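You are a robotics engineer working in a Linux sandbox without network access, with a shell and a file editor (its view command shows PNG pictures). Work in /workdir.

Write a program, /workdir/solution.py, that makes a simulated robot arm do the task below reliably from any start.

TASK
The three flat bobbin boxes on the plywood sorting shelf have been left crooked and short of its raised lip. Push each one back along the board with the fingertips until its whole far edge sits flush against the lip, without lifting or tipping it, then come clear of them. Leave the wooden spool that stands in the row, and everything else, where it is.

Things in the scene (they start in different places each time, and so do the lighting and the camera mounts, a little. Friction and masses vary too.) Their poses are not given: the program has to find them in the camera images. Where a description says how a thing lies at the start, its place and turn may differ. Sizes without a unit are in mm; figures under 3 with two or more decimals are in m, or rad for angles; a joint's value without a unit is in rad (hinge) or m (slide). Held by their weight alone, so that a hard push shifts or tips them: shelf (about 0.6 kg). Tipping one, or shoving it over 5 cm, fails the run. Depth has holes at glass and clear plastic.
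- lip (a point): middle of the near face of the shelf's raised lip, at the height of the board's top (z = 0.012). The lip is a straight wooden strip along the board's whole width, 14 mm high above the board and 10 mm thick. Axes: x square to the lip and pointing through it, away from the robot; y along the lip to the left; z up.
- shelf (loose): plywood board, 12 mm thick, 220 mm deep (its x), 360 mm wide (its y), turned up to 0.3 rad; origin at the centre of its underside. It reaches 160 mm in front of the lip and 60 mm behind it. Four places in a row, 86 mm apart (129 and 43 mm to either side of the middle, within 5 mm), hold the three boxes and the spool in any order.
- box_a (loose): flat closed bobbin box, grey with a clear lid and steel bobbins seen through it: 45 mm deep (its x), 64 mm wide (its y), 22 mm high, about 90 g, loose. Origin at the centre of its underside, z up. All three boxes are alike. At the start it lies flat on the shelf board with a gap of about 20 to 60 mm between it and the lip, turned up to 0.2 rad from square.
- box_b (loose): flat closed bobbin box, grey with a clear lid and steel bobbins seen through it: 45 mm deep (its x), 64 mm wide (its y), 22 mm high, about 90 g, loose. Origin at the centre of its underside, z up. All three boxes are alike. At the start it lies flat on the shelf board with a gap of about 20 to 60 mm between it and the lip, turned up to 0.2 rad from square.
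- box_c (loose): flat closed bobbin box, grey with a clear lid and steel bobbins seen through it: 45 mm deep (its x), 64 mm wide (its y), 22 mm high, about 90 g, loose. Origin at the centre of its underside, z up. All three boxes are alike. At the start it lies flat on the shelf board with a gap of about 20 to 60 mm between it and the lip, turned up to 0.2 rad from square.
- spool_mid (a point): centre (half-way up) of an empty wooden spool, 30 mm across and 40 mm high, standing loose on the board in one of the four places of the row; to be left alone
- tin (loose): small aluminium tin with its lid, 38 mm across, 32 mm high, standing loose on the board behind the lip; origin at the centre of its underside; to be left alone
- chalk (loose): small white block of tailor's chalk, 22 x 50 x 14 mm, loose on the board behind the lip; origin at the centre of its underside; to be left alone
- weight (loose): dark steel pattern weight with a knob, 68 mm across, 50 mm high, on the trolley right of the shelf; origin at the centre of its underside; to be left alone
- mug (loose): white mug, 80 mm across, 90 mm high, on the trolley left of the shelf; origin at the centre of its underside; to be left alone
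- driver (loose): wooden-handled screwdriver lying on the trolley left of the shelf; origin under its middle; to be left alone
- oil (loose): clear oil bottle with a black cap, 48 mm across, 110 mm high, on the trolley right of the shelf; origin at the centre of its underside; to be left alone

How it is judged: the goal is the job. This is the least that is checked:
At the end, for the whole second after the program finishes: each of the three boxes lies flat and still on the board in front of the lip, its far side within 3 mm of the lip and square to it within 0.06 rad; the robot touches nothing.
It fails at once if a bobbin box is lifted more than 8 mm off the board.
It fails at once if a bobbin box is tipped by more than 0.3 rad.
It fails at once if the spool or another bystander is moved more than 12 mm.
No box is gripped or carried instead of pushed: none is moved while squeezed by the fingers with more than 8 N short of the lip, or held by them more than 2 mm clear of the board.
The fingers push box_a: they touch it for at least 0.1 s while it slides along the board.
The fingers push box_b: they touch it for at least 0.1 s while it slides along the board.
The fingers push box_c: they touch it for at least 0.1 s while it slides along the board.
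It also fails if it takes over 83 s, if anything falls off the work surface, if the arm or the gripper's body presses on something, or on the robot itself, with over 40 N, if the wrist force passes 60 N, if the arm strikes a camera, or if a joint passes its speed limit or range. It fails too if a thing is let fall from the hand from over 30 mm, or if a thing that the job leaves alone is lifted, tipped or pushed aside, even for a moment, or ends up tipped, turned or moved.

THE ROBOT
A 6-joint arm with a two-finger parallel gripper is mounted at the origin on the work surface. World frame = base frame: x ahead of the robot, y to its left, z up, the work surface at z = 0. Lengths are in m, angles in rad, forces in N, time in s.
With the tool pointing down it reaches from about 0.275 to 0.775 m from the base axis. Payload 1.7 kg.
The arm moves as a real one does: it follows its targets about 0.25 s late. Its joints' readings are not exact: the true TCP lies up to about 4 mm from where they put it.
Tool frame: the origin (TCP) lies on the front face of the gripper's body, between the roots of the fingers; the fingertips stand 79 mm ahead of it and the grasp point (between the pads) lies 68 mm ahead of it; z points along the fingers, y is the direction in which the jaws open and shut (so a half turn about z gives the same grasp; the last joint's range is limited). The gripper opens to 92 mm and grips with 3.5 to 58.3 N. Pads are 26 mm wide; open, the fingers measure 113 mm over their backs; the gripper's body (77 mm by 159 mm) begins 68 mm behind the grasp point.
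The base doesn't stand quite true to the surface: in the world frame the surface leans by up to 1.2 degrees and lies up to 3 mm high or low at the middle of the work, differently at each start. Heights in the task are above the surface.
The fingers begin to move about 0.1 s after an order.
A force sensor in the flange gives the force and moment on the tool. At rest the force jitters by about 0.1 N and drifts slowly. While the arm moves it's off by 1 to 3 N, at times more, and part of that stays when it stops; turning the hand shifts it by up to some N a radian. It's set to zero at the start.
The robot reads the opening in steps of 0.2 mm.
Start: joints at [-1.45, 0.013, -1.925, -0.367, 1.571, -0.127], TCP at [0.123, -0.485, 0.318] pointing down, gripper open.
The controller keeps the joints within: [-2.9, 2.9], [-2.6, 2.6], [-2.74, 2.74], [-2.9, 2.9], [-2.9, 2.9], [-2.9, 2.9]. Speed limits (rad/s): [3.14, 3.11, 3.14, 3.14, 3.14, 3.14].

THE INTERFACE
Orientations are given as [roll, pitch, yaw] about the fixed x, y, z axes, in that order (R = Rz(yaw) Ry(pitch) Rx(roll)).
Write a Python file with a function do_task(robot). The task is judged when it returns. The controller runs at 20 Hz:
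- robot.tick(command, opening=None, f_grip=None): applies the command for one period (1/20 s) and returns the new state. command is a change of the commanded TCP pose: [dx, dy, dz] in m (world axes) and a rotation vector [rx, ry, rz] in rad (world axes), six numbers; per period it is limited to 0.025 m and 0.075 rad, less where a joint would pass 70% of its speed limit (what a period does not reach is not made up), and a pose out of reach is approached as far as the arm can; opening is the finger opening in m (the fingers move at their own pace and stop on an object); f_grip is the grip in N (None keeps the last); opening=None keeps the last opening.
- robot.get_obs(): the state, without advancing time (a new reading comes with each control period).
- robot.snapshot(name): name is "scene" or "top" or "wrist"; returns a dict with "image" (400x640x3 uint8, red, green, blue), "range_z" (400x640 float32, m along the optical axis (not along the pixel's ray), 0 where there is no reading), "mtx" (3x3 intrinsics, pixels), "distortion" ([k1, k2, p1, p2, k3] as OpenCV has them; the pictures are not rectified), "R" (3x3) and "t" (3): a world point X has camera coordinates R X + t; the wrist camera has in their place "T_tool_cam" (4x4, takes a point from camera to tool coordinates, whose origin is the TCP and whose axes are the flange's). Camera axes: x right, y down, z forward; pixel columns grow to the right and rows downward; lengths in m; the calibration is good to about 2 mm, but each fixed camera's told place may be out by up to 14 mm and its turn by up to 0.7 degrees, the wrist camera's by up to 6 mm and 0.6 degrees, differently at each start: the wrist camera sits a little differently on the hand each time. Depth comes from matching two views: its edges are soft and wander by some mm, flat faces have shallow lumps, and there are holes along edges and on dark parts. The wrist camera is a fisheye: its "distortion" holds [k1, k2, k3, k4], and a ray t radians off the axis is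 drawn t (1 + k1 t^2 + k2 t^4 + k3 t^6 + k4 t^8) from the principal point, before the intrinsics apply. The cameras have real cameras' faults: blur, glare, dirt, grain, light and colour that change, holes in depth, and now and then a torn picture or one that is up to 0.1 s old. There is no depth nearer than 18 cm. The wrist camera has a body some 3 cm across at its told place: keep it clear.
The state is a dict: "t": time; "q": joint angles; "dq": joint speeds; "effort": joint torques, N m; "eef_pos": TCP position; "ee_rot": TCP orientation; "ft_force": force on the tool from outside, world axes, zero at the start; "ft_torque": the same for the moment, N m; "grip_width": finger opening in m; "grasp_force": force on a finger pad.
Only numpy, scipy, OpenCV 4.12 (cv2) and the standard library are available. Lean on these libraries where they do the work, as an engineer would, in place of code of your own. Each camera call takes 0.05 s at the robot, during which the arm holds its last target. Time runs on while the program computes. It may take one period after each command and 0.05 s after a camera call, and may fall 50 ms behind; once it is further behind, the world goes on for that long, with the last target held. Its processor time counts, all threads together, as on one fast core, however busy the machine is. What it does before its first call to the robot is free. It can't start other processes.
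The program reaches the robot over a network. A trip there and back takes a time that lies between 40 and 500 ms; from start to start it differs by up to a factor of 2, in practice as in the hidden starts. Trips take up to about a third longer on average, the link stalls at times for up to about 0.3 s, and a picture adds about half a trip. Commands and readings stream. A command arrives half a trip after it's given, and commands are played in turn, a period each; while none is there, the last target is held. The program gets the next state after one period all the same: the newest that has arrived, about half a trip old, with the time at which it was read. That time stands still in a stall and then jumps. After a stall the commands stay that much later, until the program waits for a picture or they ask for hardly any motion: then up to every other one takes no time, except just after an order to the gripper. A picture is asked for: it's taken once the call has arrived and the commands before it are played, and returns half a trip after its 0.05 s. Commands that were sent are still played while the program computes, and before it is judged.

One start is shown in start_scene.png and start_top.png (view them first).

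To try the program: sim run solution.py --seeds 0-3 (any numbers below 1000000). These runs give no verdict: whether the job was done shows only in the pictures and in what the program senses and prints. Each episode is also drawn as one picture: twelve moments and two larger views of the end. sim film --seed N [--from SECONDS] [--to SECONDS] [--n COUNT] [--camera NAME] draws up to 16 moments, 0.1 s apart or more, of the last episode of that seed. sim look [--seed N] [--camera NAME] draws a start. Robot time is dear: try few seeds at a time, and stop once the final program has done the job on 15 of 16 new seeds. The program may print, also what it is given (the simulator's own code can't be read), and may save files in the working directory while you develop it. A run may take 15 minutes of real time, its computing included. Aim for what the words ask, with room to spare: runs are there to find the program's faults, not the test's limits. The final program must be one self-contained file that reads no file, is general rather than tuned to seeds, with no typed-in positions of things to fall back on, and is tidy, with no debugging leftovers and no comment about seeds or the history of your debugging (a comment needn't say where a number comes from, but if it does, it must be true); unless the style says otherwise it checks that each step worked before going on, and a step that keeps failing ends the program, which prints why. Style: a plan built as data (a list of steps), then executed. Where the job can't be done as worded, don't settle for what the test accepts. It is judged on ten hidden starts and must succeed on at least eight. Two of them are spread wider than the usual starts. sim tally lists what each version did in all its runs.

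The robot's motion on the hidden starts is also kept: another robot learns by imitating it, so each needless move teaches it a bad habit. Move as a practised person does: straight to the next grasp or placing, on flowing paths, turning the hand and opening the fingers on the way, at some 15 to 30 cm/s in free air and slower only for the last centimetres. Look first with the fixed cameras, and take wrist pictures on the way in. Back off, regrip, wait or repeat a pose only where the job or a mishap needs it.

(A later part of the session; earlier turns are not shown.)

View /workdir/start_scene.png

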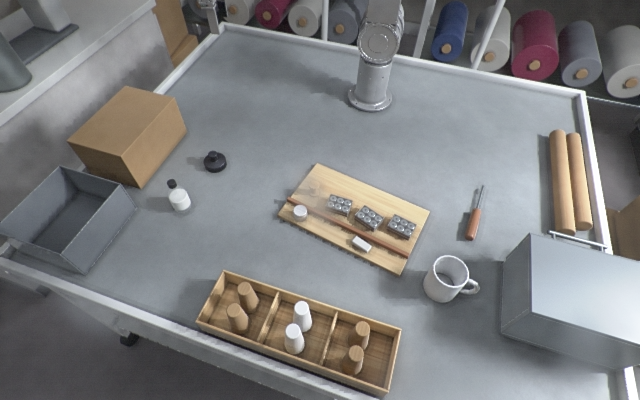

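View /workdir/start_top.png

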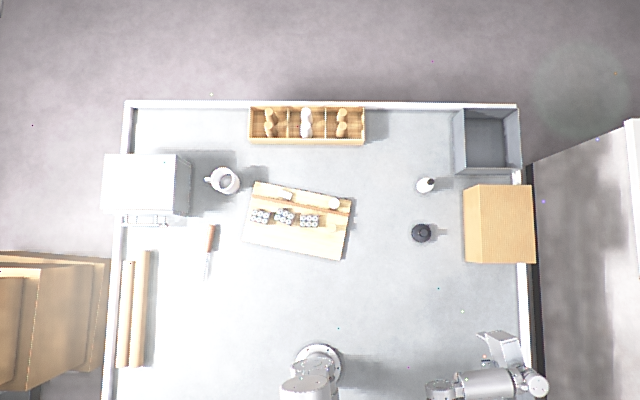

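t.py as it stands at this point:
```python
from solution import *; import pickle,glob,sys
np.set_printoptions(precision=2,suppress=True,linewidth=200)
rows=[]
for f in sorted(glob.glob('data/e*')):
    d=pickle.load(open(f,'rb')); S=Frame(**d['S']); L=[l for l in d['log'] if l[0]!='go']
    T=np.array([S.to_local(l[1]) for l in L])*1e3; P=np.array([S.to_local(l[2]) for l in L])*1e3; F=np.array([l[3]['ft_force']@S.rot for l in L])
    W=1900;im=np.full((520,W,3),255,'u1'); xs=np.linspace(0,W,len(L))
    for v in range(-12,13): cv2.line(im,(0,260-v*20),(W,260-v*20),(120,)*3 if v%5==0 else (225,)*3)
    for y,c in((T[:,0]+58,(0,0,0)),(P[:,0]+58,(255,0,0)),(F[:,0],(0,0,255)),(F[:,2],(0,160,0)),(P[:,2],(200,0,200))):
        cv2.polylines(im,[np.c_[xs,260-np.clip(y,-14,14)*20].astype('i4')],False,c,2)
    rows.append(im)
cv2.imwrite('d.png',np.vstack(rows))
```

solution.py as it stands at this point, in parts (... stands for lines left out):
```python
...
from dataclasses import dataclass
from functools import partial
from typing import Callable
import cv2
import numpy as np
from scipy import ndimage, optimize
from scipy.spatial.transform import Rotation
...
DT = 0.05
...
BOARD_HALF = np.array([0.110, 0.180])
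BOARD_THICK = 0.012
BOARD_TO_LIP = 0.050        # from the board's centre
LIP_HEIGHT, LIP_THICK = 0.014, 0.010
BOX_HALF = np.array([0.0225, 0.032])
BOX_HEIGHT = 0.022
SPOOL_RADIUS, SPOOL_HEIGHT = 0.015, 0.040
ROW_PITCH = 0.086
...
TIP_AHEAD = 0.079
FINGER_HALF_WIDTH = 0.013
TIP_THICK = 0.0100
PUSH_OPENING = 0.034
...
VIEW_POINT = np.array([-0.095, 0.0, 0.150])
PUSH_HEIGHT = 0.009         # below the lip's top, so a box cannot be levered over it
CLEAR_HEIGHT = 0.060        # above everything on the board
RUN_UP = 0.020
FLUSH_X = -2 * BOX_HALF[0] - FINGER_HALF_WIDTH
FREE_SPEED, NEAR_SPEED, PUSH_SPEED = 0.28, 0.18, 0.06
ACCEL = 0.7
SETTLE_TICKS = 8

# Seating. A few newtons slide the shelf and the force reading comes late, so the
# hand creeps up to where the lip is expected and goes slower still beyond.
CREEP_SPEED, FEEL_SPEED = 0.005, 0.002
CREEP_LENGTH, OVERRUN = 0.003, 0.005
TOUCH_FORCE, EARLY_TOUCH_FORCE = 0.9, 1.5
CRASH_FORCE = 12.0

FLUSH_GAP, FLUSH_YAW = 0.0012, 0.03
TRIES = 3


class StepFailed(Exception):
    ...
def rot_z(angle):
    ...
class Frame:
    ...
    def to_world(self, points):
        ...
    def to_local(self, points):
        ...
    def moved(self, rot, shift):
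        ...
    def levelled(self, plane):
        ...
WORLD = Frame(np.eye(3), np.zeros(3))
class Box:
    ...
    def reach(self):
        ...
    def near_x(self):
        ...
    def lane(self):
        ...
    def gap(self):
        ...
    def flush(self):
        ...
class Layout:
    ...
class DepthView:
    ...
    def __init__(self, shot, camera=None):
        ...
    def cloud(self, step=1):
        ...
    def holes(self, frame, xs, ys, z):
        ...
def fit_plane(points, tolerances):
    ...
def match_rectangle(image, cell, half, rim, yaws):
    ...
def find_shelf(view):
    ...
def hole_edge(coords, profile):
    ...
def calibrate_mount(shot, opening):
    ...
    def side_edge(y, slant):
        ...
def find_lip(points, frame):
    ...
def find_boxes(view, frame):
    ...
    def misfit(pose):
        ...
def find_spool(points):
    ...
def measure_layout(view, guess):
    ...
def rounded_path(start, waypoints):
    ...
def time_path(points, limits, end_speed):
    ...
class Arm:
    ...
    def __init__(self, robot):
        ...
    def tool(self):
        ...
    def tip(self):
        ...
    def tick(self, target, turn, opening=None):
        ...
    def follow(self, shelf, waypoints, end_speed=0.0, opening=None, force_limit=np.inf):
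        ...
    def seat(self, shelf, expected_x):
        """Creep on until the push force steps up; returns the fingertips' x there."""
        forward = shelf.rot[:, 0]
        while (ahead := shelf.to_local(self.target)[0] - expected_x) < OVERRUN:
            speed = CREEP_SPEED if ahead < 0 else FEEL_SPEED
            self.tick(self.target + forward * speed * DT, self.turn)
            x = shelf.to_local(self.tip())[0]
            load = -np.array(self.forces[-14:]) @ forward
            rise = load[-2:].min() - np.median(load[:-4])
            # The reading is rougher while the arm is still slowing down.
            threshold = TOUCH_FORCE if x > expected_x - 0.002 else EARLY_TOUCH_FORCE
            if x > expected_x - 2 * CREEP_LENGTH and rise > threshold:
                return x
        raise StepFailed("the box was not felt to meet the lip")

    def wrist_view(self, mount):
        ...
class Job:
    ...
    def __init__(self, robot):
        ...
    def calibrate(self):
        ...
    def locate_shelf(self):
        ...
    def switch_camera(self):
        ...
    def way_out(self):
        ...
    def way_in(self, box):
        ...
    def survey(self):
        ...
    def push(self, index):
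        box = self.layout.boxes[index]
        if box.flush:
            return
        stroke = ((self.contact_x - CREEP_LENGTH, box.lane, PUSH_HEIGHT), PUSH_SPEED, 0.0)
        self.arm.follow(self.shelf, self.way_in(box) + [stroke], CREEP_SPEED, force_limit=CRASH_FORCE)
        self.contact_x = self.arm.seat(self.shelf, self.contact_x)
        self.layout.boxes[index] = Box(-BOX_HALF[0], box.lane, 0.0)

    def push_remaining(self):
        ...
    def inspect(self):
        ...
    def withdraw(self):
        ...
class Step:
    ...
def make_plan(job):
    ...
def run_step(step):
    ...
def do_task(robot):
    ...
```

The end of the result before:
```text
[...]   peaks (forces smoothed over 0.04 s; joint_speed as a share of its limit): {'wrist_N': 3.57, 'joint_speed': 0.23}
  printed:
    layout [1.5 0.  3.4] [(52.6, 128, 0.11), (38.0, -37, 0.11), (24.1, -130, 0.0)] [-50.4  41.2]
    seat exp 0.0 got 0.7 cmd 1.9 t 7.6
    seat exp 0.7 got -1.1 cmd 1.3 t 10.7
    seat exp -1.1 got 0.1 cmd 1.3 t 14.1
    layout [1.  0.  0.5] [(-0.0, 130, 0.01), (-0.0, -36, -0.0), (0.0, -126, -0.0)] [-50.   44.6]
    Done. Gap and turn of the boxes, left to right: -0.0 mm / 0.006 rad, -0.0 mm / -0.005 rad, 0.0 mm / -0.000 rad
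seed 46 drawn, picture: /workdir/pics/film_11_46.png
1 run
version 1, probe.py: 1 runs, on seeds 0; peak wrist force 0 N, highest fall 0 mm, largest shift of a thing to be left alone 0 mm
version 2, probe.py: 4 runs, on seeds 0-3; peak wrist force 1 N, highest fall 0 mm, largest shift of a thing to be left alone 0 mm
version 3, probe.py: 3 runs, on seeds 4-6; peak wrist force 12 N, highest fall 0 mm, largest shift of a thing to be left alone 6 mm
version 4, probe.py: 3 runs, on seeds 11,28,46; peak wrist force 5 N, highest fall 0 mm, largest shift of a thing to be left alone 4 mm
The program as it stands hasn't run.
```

```bash
cd /workdir; cat > t.py <<'E'
from solution import *; import pickle,glob,sys,os
np.set_printoptions(precision=2,suppress=True,linewidth=200)
rows=[]
for f in sorted(glob.glob('data/r*'),key=os.path.getmtime)[-3:]:
    d=pickle.load(open(f,'rb')); S=Frame(**d['L'][0]); L=d['log'][50:]; S2=Frame(**d['L'][-1])
    print('yaw change',Rotation.from_matrix(S.rot.T@S2.rot).as_rotvec()*1e3)
    P=DepthView(d['shots'][0][1]).cloud(); g=find_shelf(DepthView(d['shots'][0][1])); P=g.to_local(P); P[:,2]-=np.median(P[(abs(P[:,0]+.05)<.1)&(abs(P[:,1])<.17),2])
    q=P[(P[:,2]>.08)&(abs(P[:,0]+.05)<.15)&(P[:,1]<0)&(P[:,1]>-.35)]
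    if len(q): print('tall right: x',q[:,0].min(),q[:,0].max(),'y',q[:,1].max())
    T=np.array([S.to_local(l[0]) for l in L])*1e3; P=np.array([S.to_local(l[1]) for l in L])*1e3; F=np.array([l[2]['ft_force']@S.rot for l in L]);F-=F[0]
    W=1500;im=np.full((520,W+500,3),255,'u1'); xs=np.linspace(0,W,len(L))
    for v in range(-12,13): cv2.line(im,(0,260-v*20),(W,260-v*20),(120,)*3 if v%5==0 else (225,)*3)
    for y,c in((T[:,0]+58,(0,0,0)),(P[:,0]+58,(255,0,0)),(F[:,0]-5,(0,0,255)),(F[:,2]+3,(0,160,0)),(P[:,2],(200,0,200))):
        cv2.polylines(im,[np.c_[xs,260-np.clip(y,-14,14)*20].astype('i4')],False,c,2)
    for Q,c in((T,(0,0,0)),(P,(255,0,0))):
        cv2.polylines(im,[np.c_[W+250-Q[:,1]*1.5,-Q[:,0]*1.5].astype('i4')],False,c,1)
        cv2.polylines(im,[np.c_[W+350+Q[:,0]*1.5,510-Q[:,2]*1.5].astype('i4')],False,c,1)
    rows.append(im)
cv2.imwrite('d.png',np.vstack(rows))
E
python3 t.py; sim film --seed 46 --from 11.5 --to 16 --n 12 --camera scene
```

View /workdir/d.png

View /workdir/pics/film_11_46.png

```text
yaw change [-0.    1.8   5.54]
yaw change [-0.43 -0.24  2.29]
tall right: x -0.19962267723436955 0.009626645844361013 y -0.23424932887641867
yaw change [0.81 2.75 8.42]
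tall right: x -0.05261986216372947 -0.020997343732127086 y -0.243656089908623
picture: /workdir/pics/part_0_46.png
```

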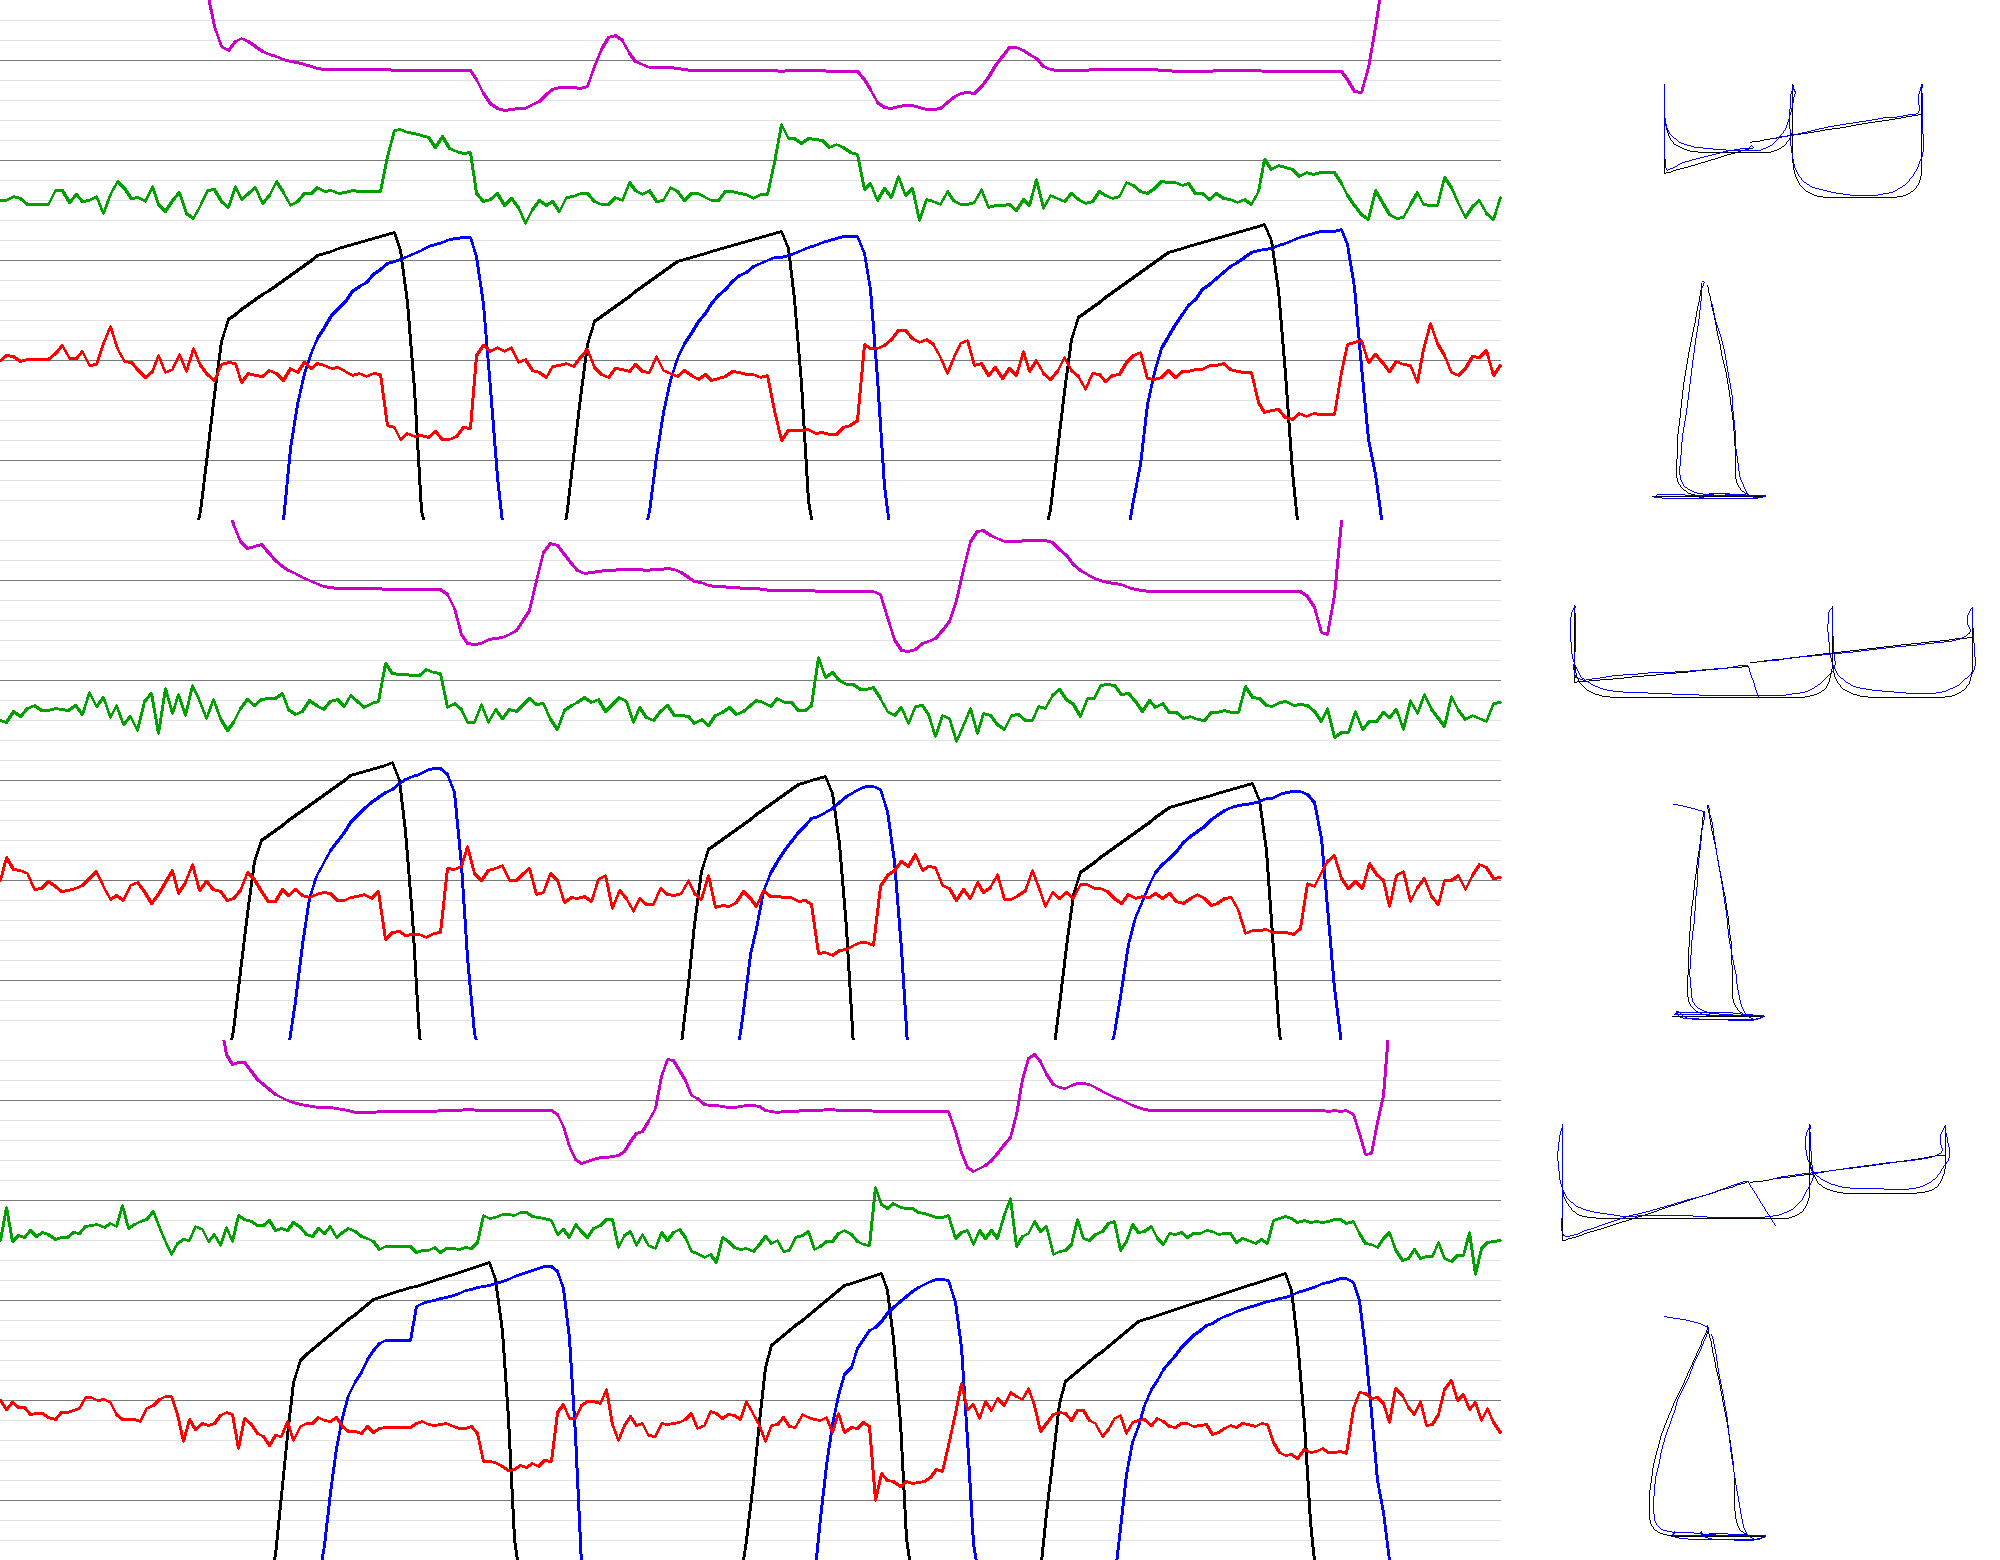

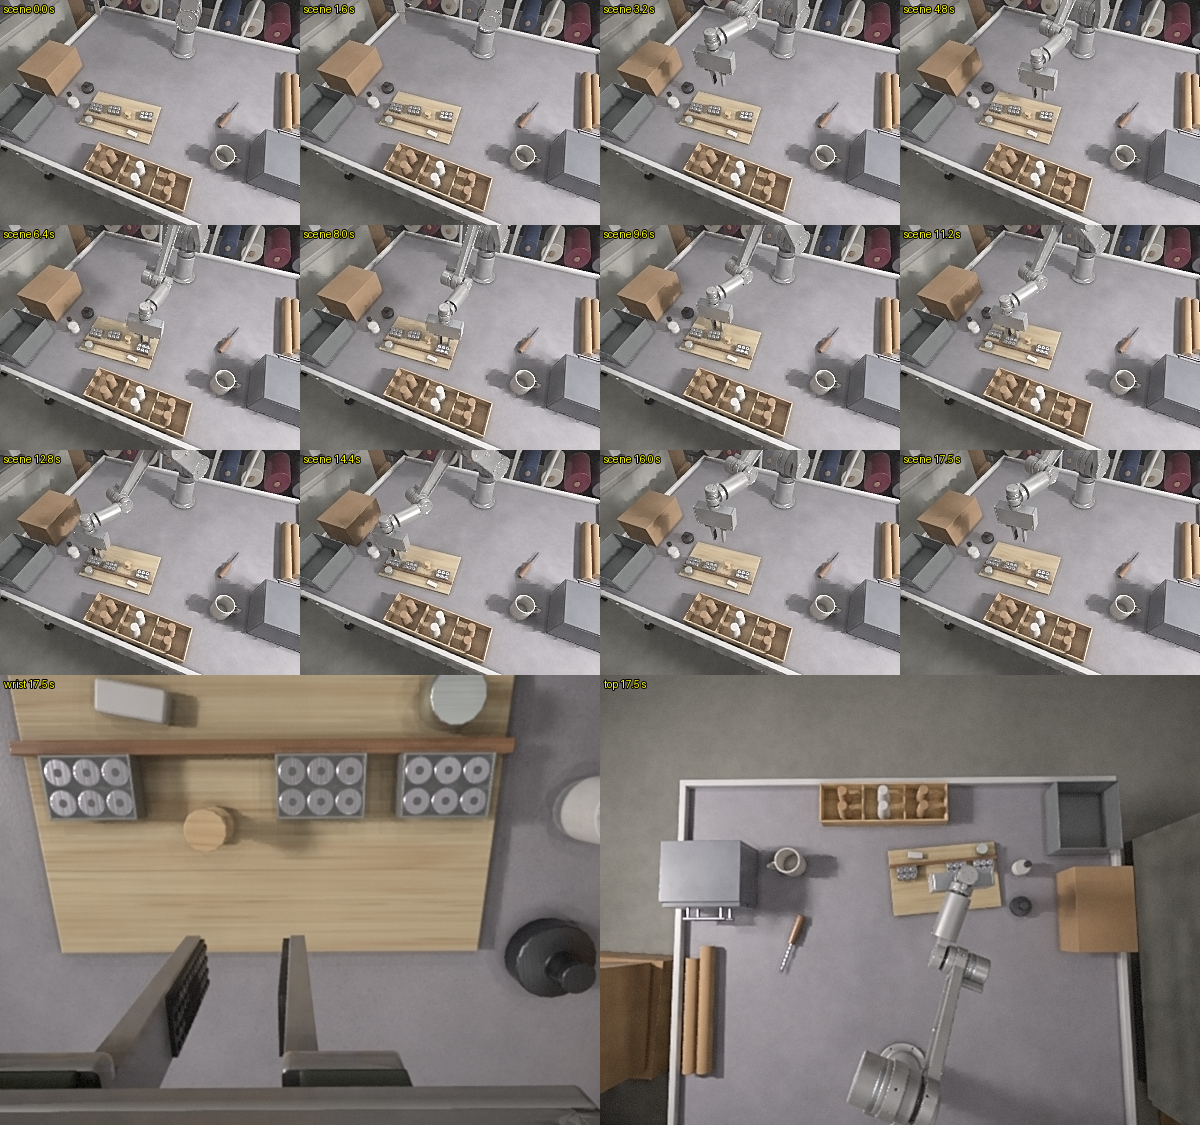

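```bash
cd /workdir; cat > n.py <<'E'
from solution import *; import pickle,glob,sys,os
for f in sorted(glob.glob('data/[er]*'),key=os.path.getmtime):
    d=pickle.load(open(f,'rb')); S=Frame(**(d['S'] if 'S' in d else d['L'][0])); L=[l[-3:] for l in d['log']]
    L=[l for i,l in enumerate(L) if i and l[2]['t']>L[i-1][2]['t']]
    P=np.array([S.to_local(l[1]) for l in L]); x=(P[:,0]-FLUSH_X)*1e3; F=-np.array([l[2]['ft_force']@S.rot[:,0] for l in L])
    r=np.array([F[i-1:i+1].min()-np.median(F[i-13:i-3]) if i>14 else 0 for i in range(len(F))])
    lab,n=ndimage.label((x>-6)&(P[:,2]<.02)); out=[]
    for k in range(1,n+1):
        I=np.nonzero(lab==k)[0]; c=I[np.argmax(r[I]>1.0)]; pre=I[I<c-2]
        a=pre[x[pre]<-2]; b=pre[x[pre]>=-2]
        out.append('early %.2f late %.2f step %.2f'%(r[a].max(initial=0),r[b].max(initial=0),r[I].max()))
    print(' | '.join(out))
E
python3 n.py
```

```text
early 0.00 late 0.00 step 2.02 | early 0.25 late 0.00 step 2.87 | early 0.10 late 0.12 step 2.08
early 0.17 late 0.02 step 2.63 | early 0.23 late 0.12 step 2.55 | early 0.22 late 0.03 step 1.64
early 0.39 late 0.02 step 1.84 | early 0.03 late 0.00 step 3.10 | early 0.51 late 0.16 step 2.31
early 0.00 late 0.27 step 3.09 | early 0.21 late 0.36 step 2.78 | early 0.21 late 0.01 step 2.37
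early 0.27 late 0.08 step 1.85 | early 0.01 late 0.00 step 2.77 | early 0.31 late 0.28 step 1.59
early 0.47 late 0.09 step 2.09 | early 0.37 late 0.21 step 2.79 | early 0.16 late 0.44 step 1.41
```

```bash
cd /workdir; python3 - <<'E'
s=open('solution.py').read()
s=s.replace('''CREEP_SPEED, FEEL_SPEED = 0.005, 0.002
CREEP_LENGTH, OVERRUN = 0.003, 0.005
TOUCH_FORCE, EARLY_TOUCH_FORCE = 0.9, 1.5''','''CREEP_SPEED, FEEL_SPEED = 0.005, 0.0013
CREEP_LENGTH, FEEL_LENGTH, OVERRUN = 0.003, 0.0005, 0.004
TOUCH_FORCE, EARLY_TOUCH_FORCE = 0.75, 1.1''')
s=s.replace('hand creeps up to where the lip is expected and goes slower still beyond.','hand creeps towards where the lip is expected and goes slower still around there.')
s=s.replace('if ahead < 0 else','if ahead < -FEEL_LENGTH else').replace('self.forces[-14:]','self.forces[-18:]')
s=s.replace('''        self.contact_x = self.arm.seat(self.shelf, self.contact_x)
''','''        felt_x = self.arm.seat(self.shelf, self.contact_x)
        self.contact_x += 0.6 * (felt_x - self.contact_x)   # the next box meets the same lip
''')
open('solution.py','w').write(s)
E
cat solution.py harness.txt > probe.py; cat >> probe.py <<'E'
_se=Arm.seat; _n=[0]
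def _seat(s,sh,e):
    _n[0]+=1
    if _n[0]==1: return e
    if _n[0]==2: raise StepFailed('injected')
    if _n[0]==4: return e
    return _se(s,sh,e)
Arm.seat=_seat
_fs=find_shelf; _k=[0]
def find_shelf(v):
    _k[0]+=1
    if _k[0]==1: raise StepFailed('injected')
    return _fs(v)
E
sim run probe.py --seeds 35; cat solution.py harness.txt > probe.py; sim run probe.py --seeds 29,53; sim tally
```

```text
seed 35: ran (29.27 s, 0.28 s of it while the program computed)
  peaks (forces smoothed over 0.04 s; joint_speed as a share of its limit): {'wrist_N': 5.56, 'joint_speed': 0.32}
  printed:
    Could not locate the shelf (try 1 of 3): injected
    layout [ 0.7 -0.   2. ] [(53.9, 137, -0.13), (22.6, 49, 0.16), (51.8, -126, -0.19)] [-49.7 -31. ]
    seat exp 0.0 got 0.0 cmd -3.0 t 6.0
    Could not push the middle box (try 1 of 3): injected
    layout [-0.7 -0.   1.2] [(8.5, 139, -0.0), (7.3, 42, 0.0), (52.0, -127, -0.18)] [-49.7 -32.1]
    seat exp 0.0 got 1.1 cmd 1.6 t 12.5
    seat exp 0.7 got 0.7 cmd -2.3 t 15.1
    layout [-0.8 -0.  -0.3] [(8.5, 144, 0.0), (0.1, 48, 0.01), (4.9, -119, 0.01)] [-50.2 -26.9]
    Could not come clear and inspect (try 1 of 3): not all boxes are flush: 8.5 mm / 0.001 rad, 0.1 mm / 0.005 rad, 4.9 mm / 0.007 rad
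    Could not come clear and inspect (try 2 of 3): the box was not felt to meet the lip
    Could not come clear and inspect (try 3 of 3): the box was not felt to meet the lip
    Stopped: could not come clear and inspect.
seed 35 drawn, picture: /workdir/pics/film_12_35.png
1 run
seed 29: ran (18.27 s, 0.25 s of it while the program computed)
  peaks (forces smoothed over 0.04 s; joint_speed as a share of its limit): {'wrist_N': 6.4, 'joint_speed': 0.26}
  printed:
    layout [-12.6  -0.   -0.6] [(27.4, 137, 0.04), (23.1, 55, -0.13), (50.9, -126, -0.05)] [-75.8 -37.2]
    seat exp 0.0 got 1.8 cmd 2.4 t 8.8
    seat exp 1.1 got 0.6 cmd 1.5 t 11.5
    seat exp 0.8 got -1.8 cmd 0.7 t 14.8
    layout [ 1.2 -0.   1. ] [(-0.0, 135, 0.0), (0.1, 56, 0.01), (0.0, -127, -0.0)] [-75.9 -36.1]
    Done. Gap and turn of the boxes, left to right: -0.0 mm / 0.004 rad, 0.1 mm / 0.015 rad, 0.0 mm / -0.000 rad
seed 53: ran (15.45 s, 0.32 s of it while the program computed)
  peaks (forces smoothed over 0.04 s; joint_speed as a share of its limit): {'wrist_N': 4.18, 'joint_speed': 0.25}
  printed:
    layout [-4.2 -0.   2.3] [(25.3, 124, 0.11), (35.3, 38, -0.08), (22.2, -47, 0.08)] [ -73.5 -133.4]
    seat exp 0.0 got -1.6 cmd 0.0 t 7.0
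    seat exp -0.9 got -1.3 cmd -0.5 t 9.8
    seat exp -1.2 got -1.9 cmd -1.0 t 12.2
    layout [-0.2 -0.   1.3] [(-0.0, 120, 0.0), (0.1, 36, 0.0), (0.1, -51, -0.0)] [ -73.2 -134.7]
    Done. Gap and turn of the boxes, left to right: -0.0 mm / 0.001 rad, 0.1 mm / 0.002 rad, 0.1 mm / -0.001 rad
seed 29 drawn, picture: /workdir/pics/film_14_29.png
seed 53 drawn, picture: /workdir/pics/film_14_53.png
2 run
version 1, probe.py: 1 runs, on seeds 0; peak wrist force 0 N, highest fall 0 mm, largest shift of a thing to be left alone 0 mm
version 2, probe.py: 4 runs, on seeds 0-3; peak wrist force 1 N, highest fall 0 mm, largest shift of a thing to be left alone 0 mm
version 3, probe.py: 3 runs, on seeds 4-6; peak wrist force 12 N, highest fall 0 mm, largest shift of a thing to be left alone 6 mm
version 4, probe.py: 3 runs, on seeds 11,28,46; peak wrist force 5 N, highest fall 0 mm, largest shift of a thing to be left alone 4 mm
version 5, probe.py: 1 runs, on seeds 35; peak wrist force 6 N, highest fall 0 mm, largest shift of a thing to be left alone 0 mm
version 6, probe.py: 2 runs, on seeds 29,53; peak wrist force 6 N, highest fall 0 mm, largest shift of a thing to be left alone 3 mm
The program as it stands hasn't run.
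```

```bash
cd /workdir; python3 t.py; python3 n.py | tail -3; cat > u.py <<'E'
from solution import *; import pickle,glob,sys,os
np.set_printoptions(precision=1,suppress=True,linewidth=200)
for f in sorted(glob.glob('data/r*'),key=os.path.getmtime)[-6:]:
    d=pickle.load(open(f,'rb')); L=d['log']; ts=np.array([l[2]['t'] for l in L]); print(f)
    W=[s for s in d['shots'] if s[0]=='wrist'][1:]
    for (n,s,o),S in zip(W,d['L']):
        i=np.searchsorted(ts,o['t'])-1; R=Rotation.from_euler('xyz',o['ee_rot']); tip=o['eef_pos']+R.apply([0,0,.079])
        print(' before',(L[i][1]-L[i][0])*1e3,'after',(tip-L[i][0])*1e3,'dt %.2f'%(o['t']-ts[i]),'shelf',S['origin']*1e3,Rotation.from_matrix(S['rot']).as_euler('xyz')*1e3)
E
python3 u.py
```

View /workdir/d.png

```text
yaw change [ 1.84  2.08 -0.08]
tall right: x -0.0806330192541684 -0.047335578745427306 y -0.2744225611516359
yaw change [ 0.17  0.37 -4.12]
yaw change [ 0.32 -0.3   9.61]
early 0.53 late 0.40 step 3.13 | early 0.80 late 0.20 step 1.99 | early 0.33 late 0.22 step 2.42
early 0.32 late 0.00 step 1.80 | early 0.23 late 0.00 step 3.30 | early 0.02 late 0.00 step 2.48
early 0.11 late 0.32 step 2.38 | early 0.70 late 0.00 step 4.06 | early 0.48 late 0.00 step 2.15
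data/r931859.pkl
 before [-3.3 -3.8  1.4] after [-0.5 -0.8  0.7] dt 0.28 shelf [ 485.7 -137.2   11.6] [ -13.8  -10.8 -270. ]
 before [ -1.5 -15.7 -11.1] after [-0.5 -2.4 -1.6] dt 0.28 shelf [ 487.1 -137.6   13.4] [ -13.8   -8.9 -264.5]
data/r762616.pkl
 before [-3.9 -3.1  2.1] after [-0.4 -0.7  1.1] dt 0.30 shelf [ 646.  -147.7   19.2] [ -5.7 -21.1 290.3]
 before [ 2.3 -6.2 -0.3] after [ 0.3 -1.  -0. ] dt 0.31 shelf [ 647.6 -147.2   19.9] [ -6.2 -21.3 292.6]
data/r32754.pkl
 before [-3.7 -3.   2.1] after [-0.5 -0.8  1. ] dt 0.28 shelf [ 663.9 -144.4   15.4] [-10.2 -12.7  91.5]
 before [  4.4 -16.   -5.9] after [ 0.8 -3.  -0.7] dt 0.26 shelf [ 664.9 -144.3   15.9] [-9.5 -9.9 99.9]
data/r69254.pkl
 before [-2.9 -3.4  1.5] after [-0.5 -0.9  0.8] dt 0.25 shelf [536.3 -34.   14. ] [ 13.4  -1.4 287. ]
 before [-0.3  2.8 -3.6] after [-0.3  0.6 -1. ] dt 0.23 shelf [535.7 -34.2  15.1] [ 13.2  -1.9 286.7]
 before [  5.7 -12.7  -6.2] after [ 1.  -2.9 -0.9] dt 0.24 shelf [534.9 -34.4  14.8] [ 15.3   0.7 287. ]
data/r270138.pkl
 before [ -8.4 -15.2   3.3] after [-0.9 -1.8  1.1] dt 0.33 shelf [561.6 174.7  14.3] [  1.6   6.9 269.4]
 before [ 1.9 -3.3 -4.6] after [ 0.  -0.7 -0.8] dt 0.32 shelf [561.5 174.7  15.5] [  1.7   7.3 265.3]
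data/r317419.pkl
 before [-4.  -6.4  1.6] after [-0.3 -0.8  0.8] dt 0.35 shelf [519.5  86.9  11.4] [ -17.    -8.4 -119.8]
 before [ 0.2 -6.3 -4.5] after [-0.1 -0.8 -0.4] dt 0.36 shelf [520.7  86.8  12.4] [ -16.8   -8.5 -110.2]
```

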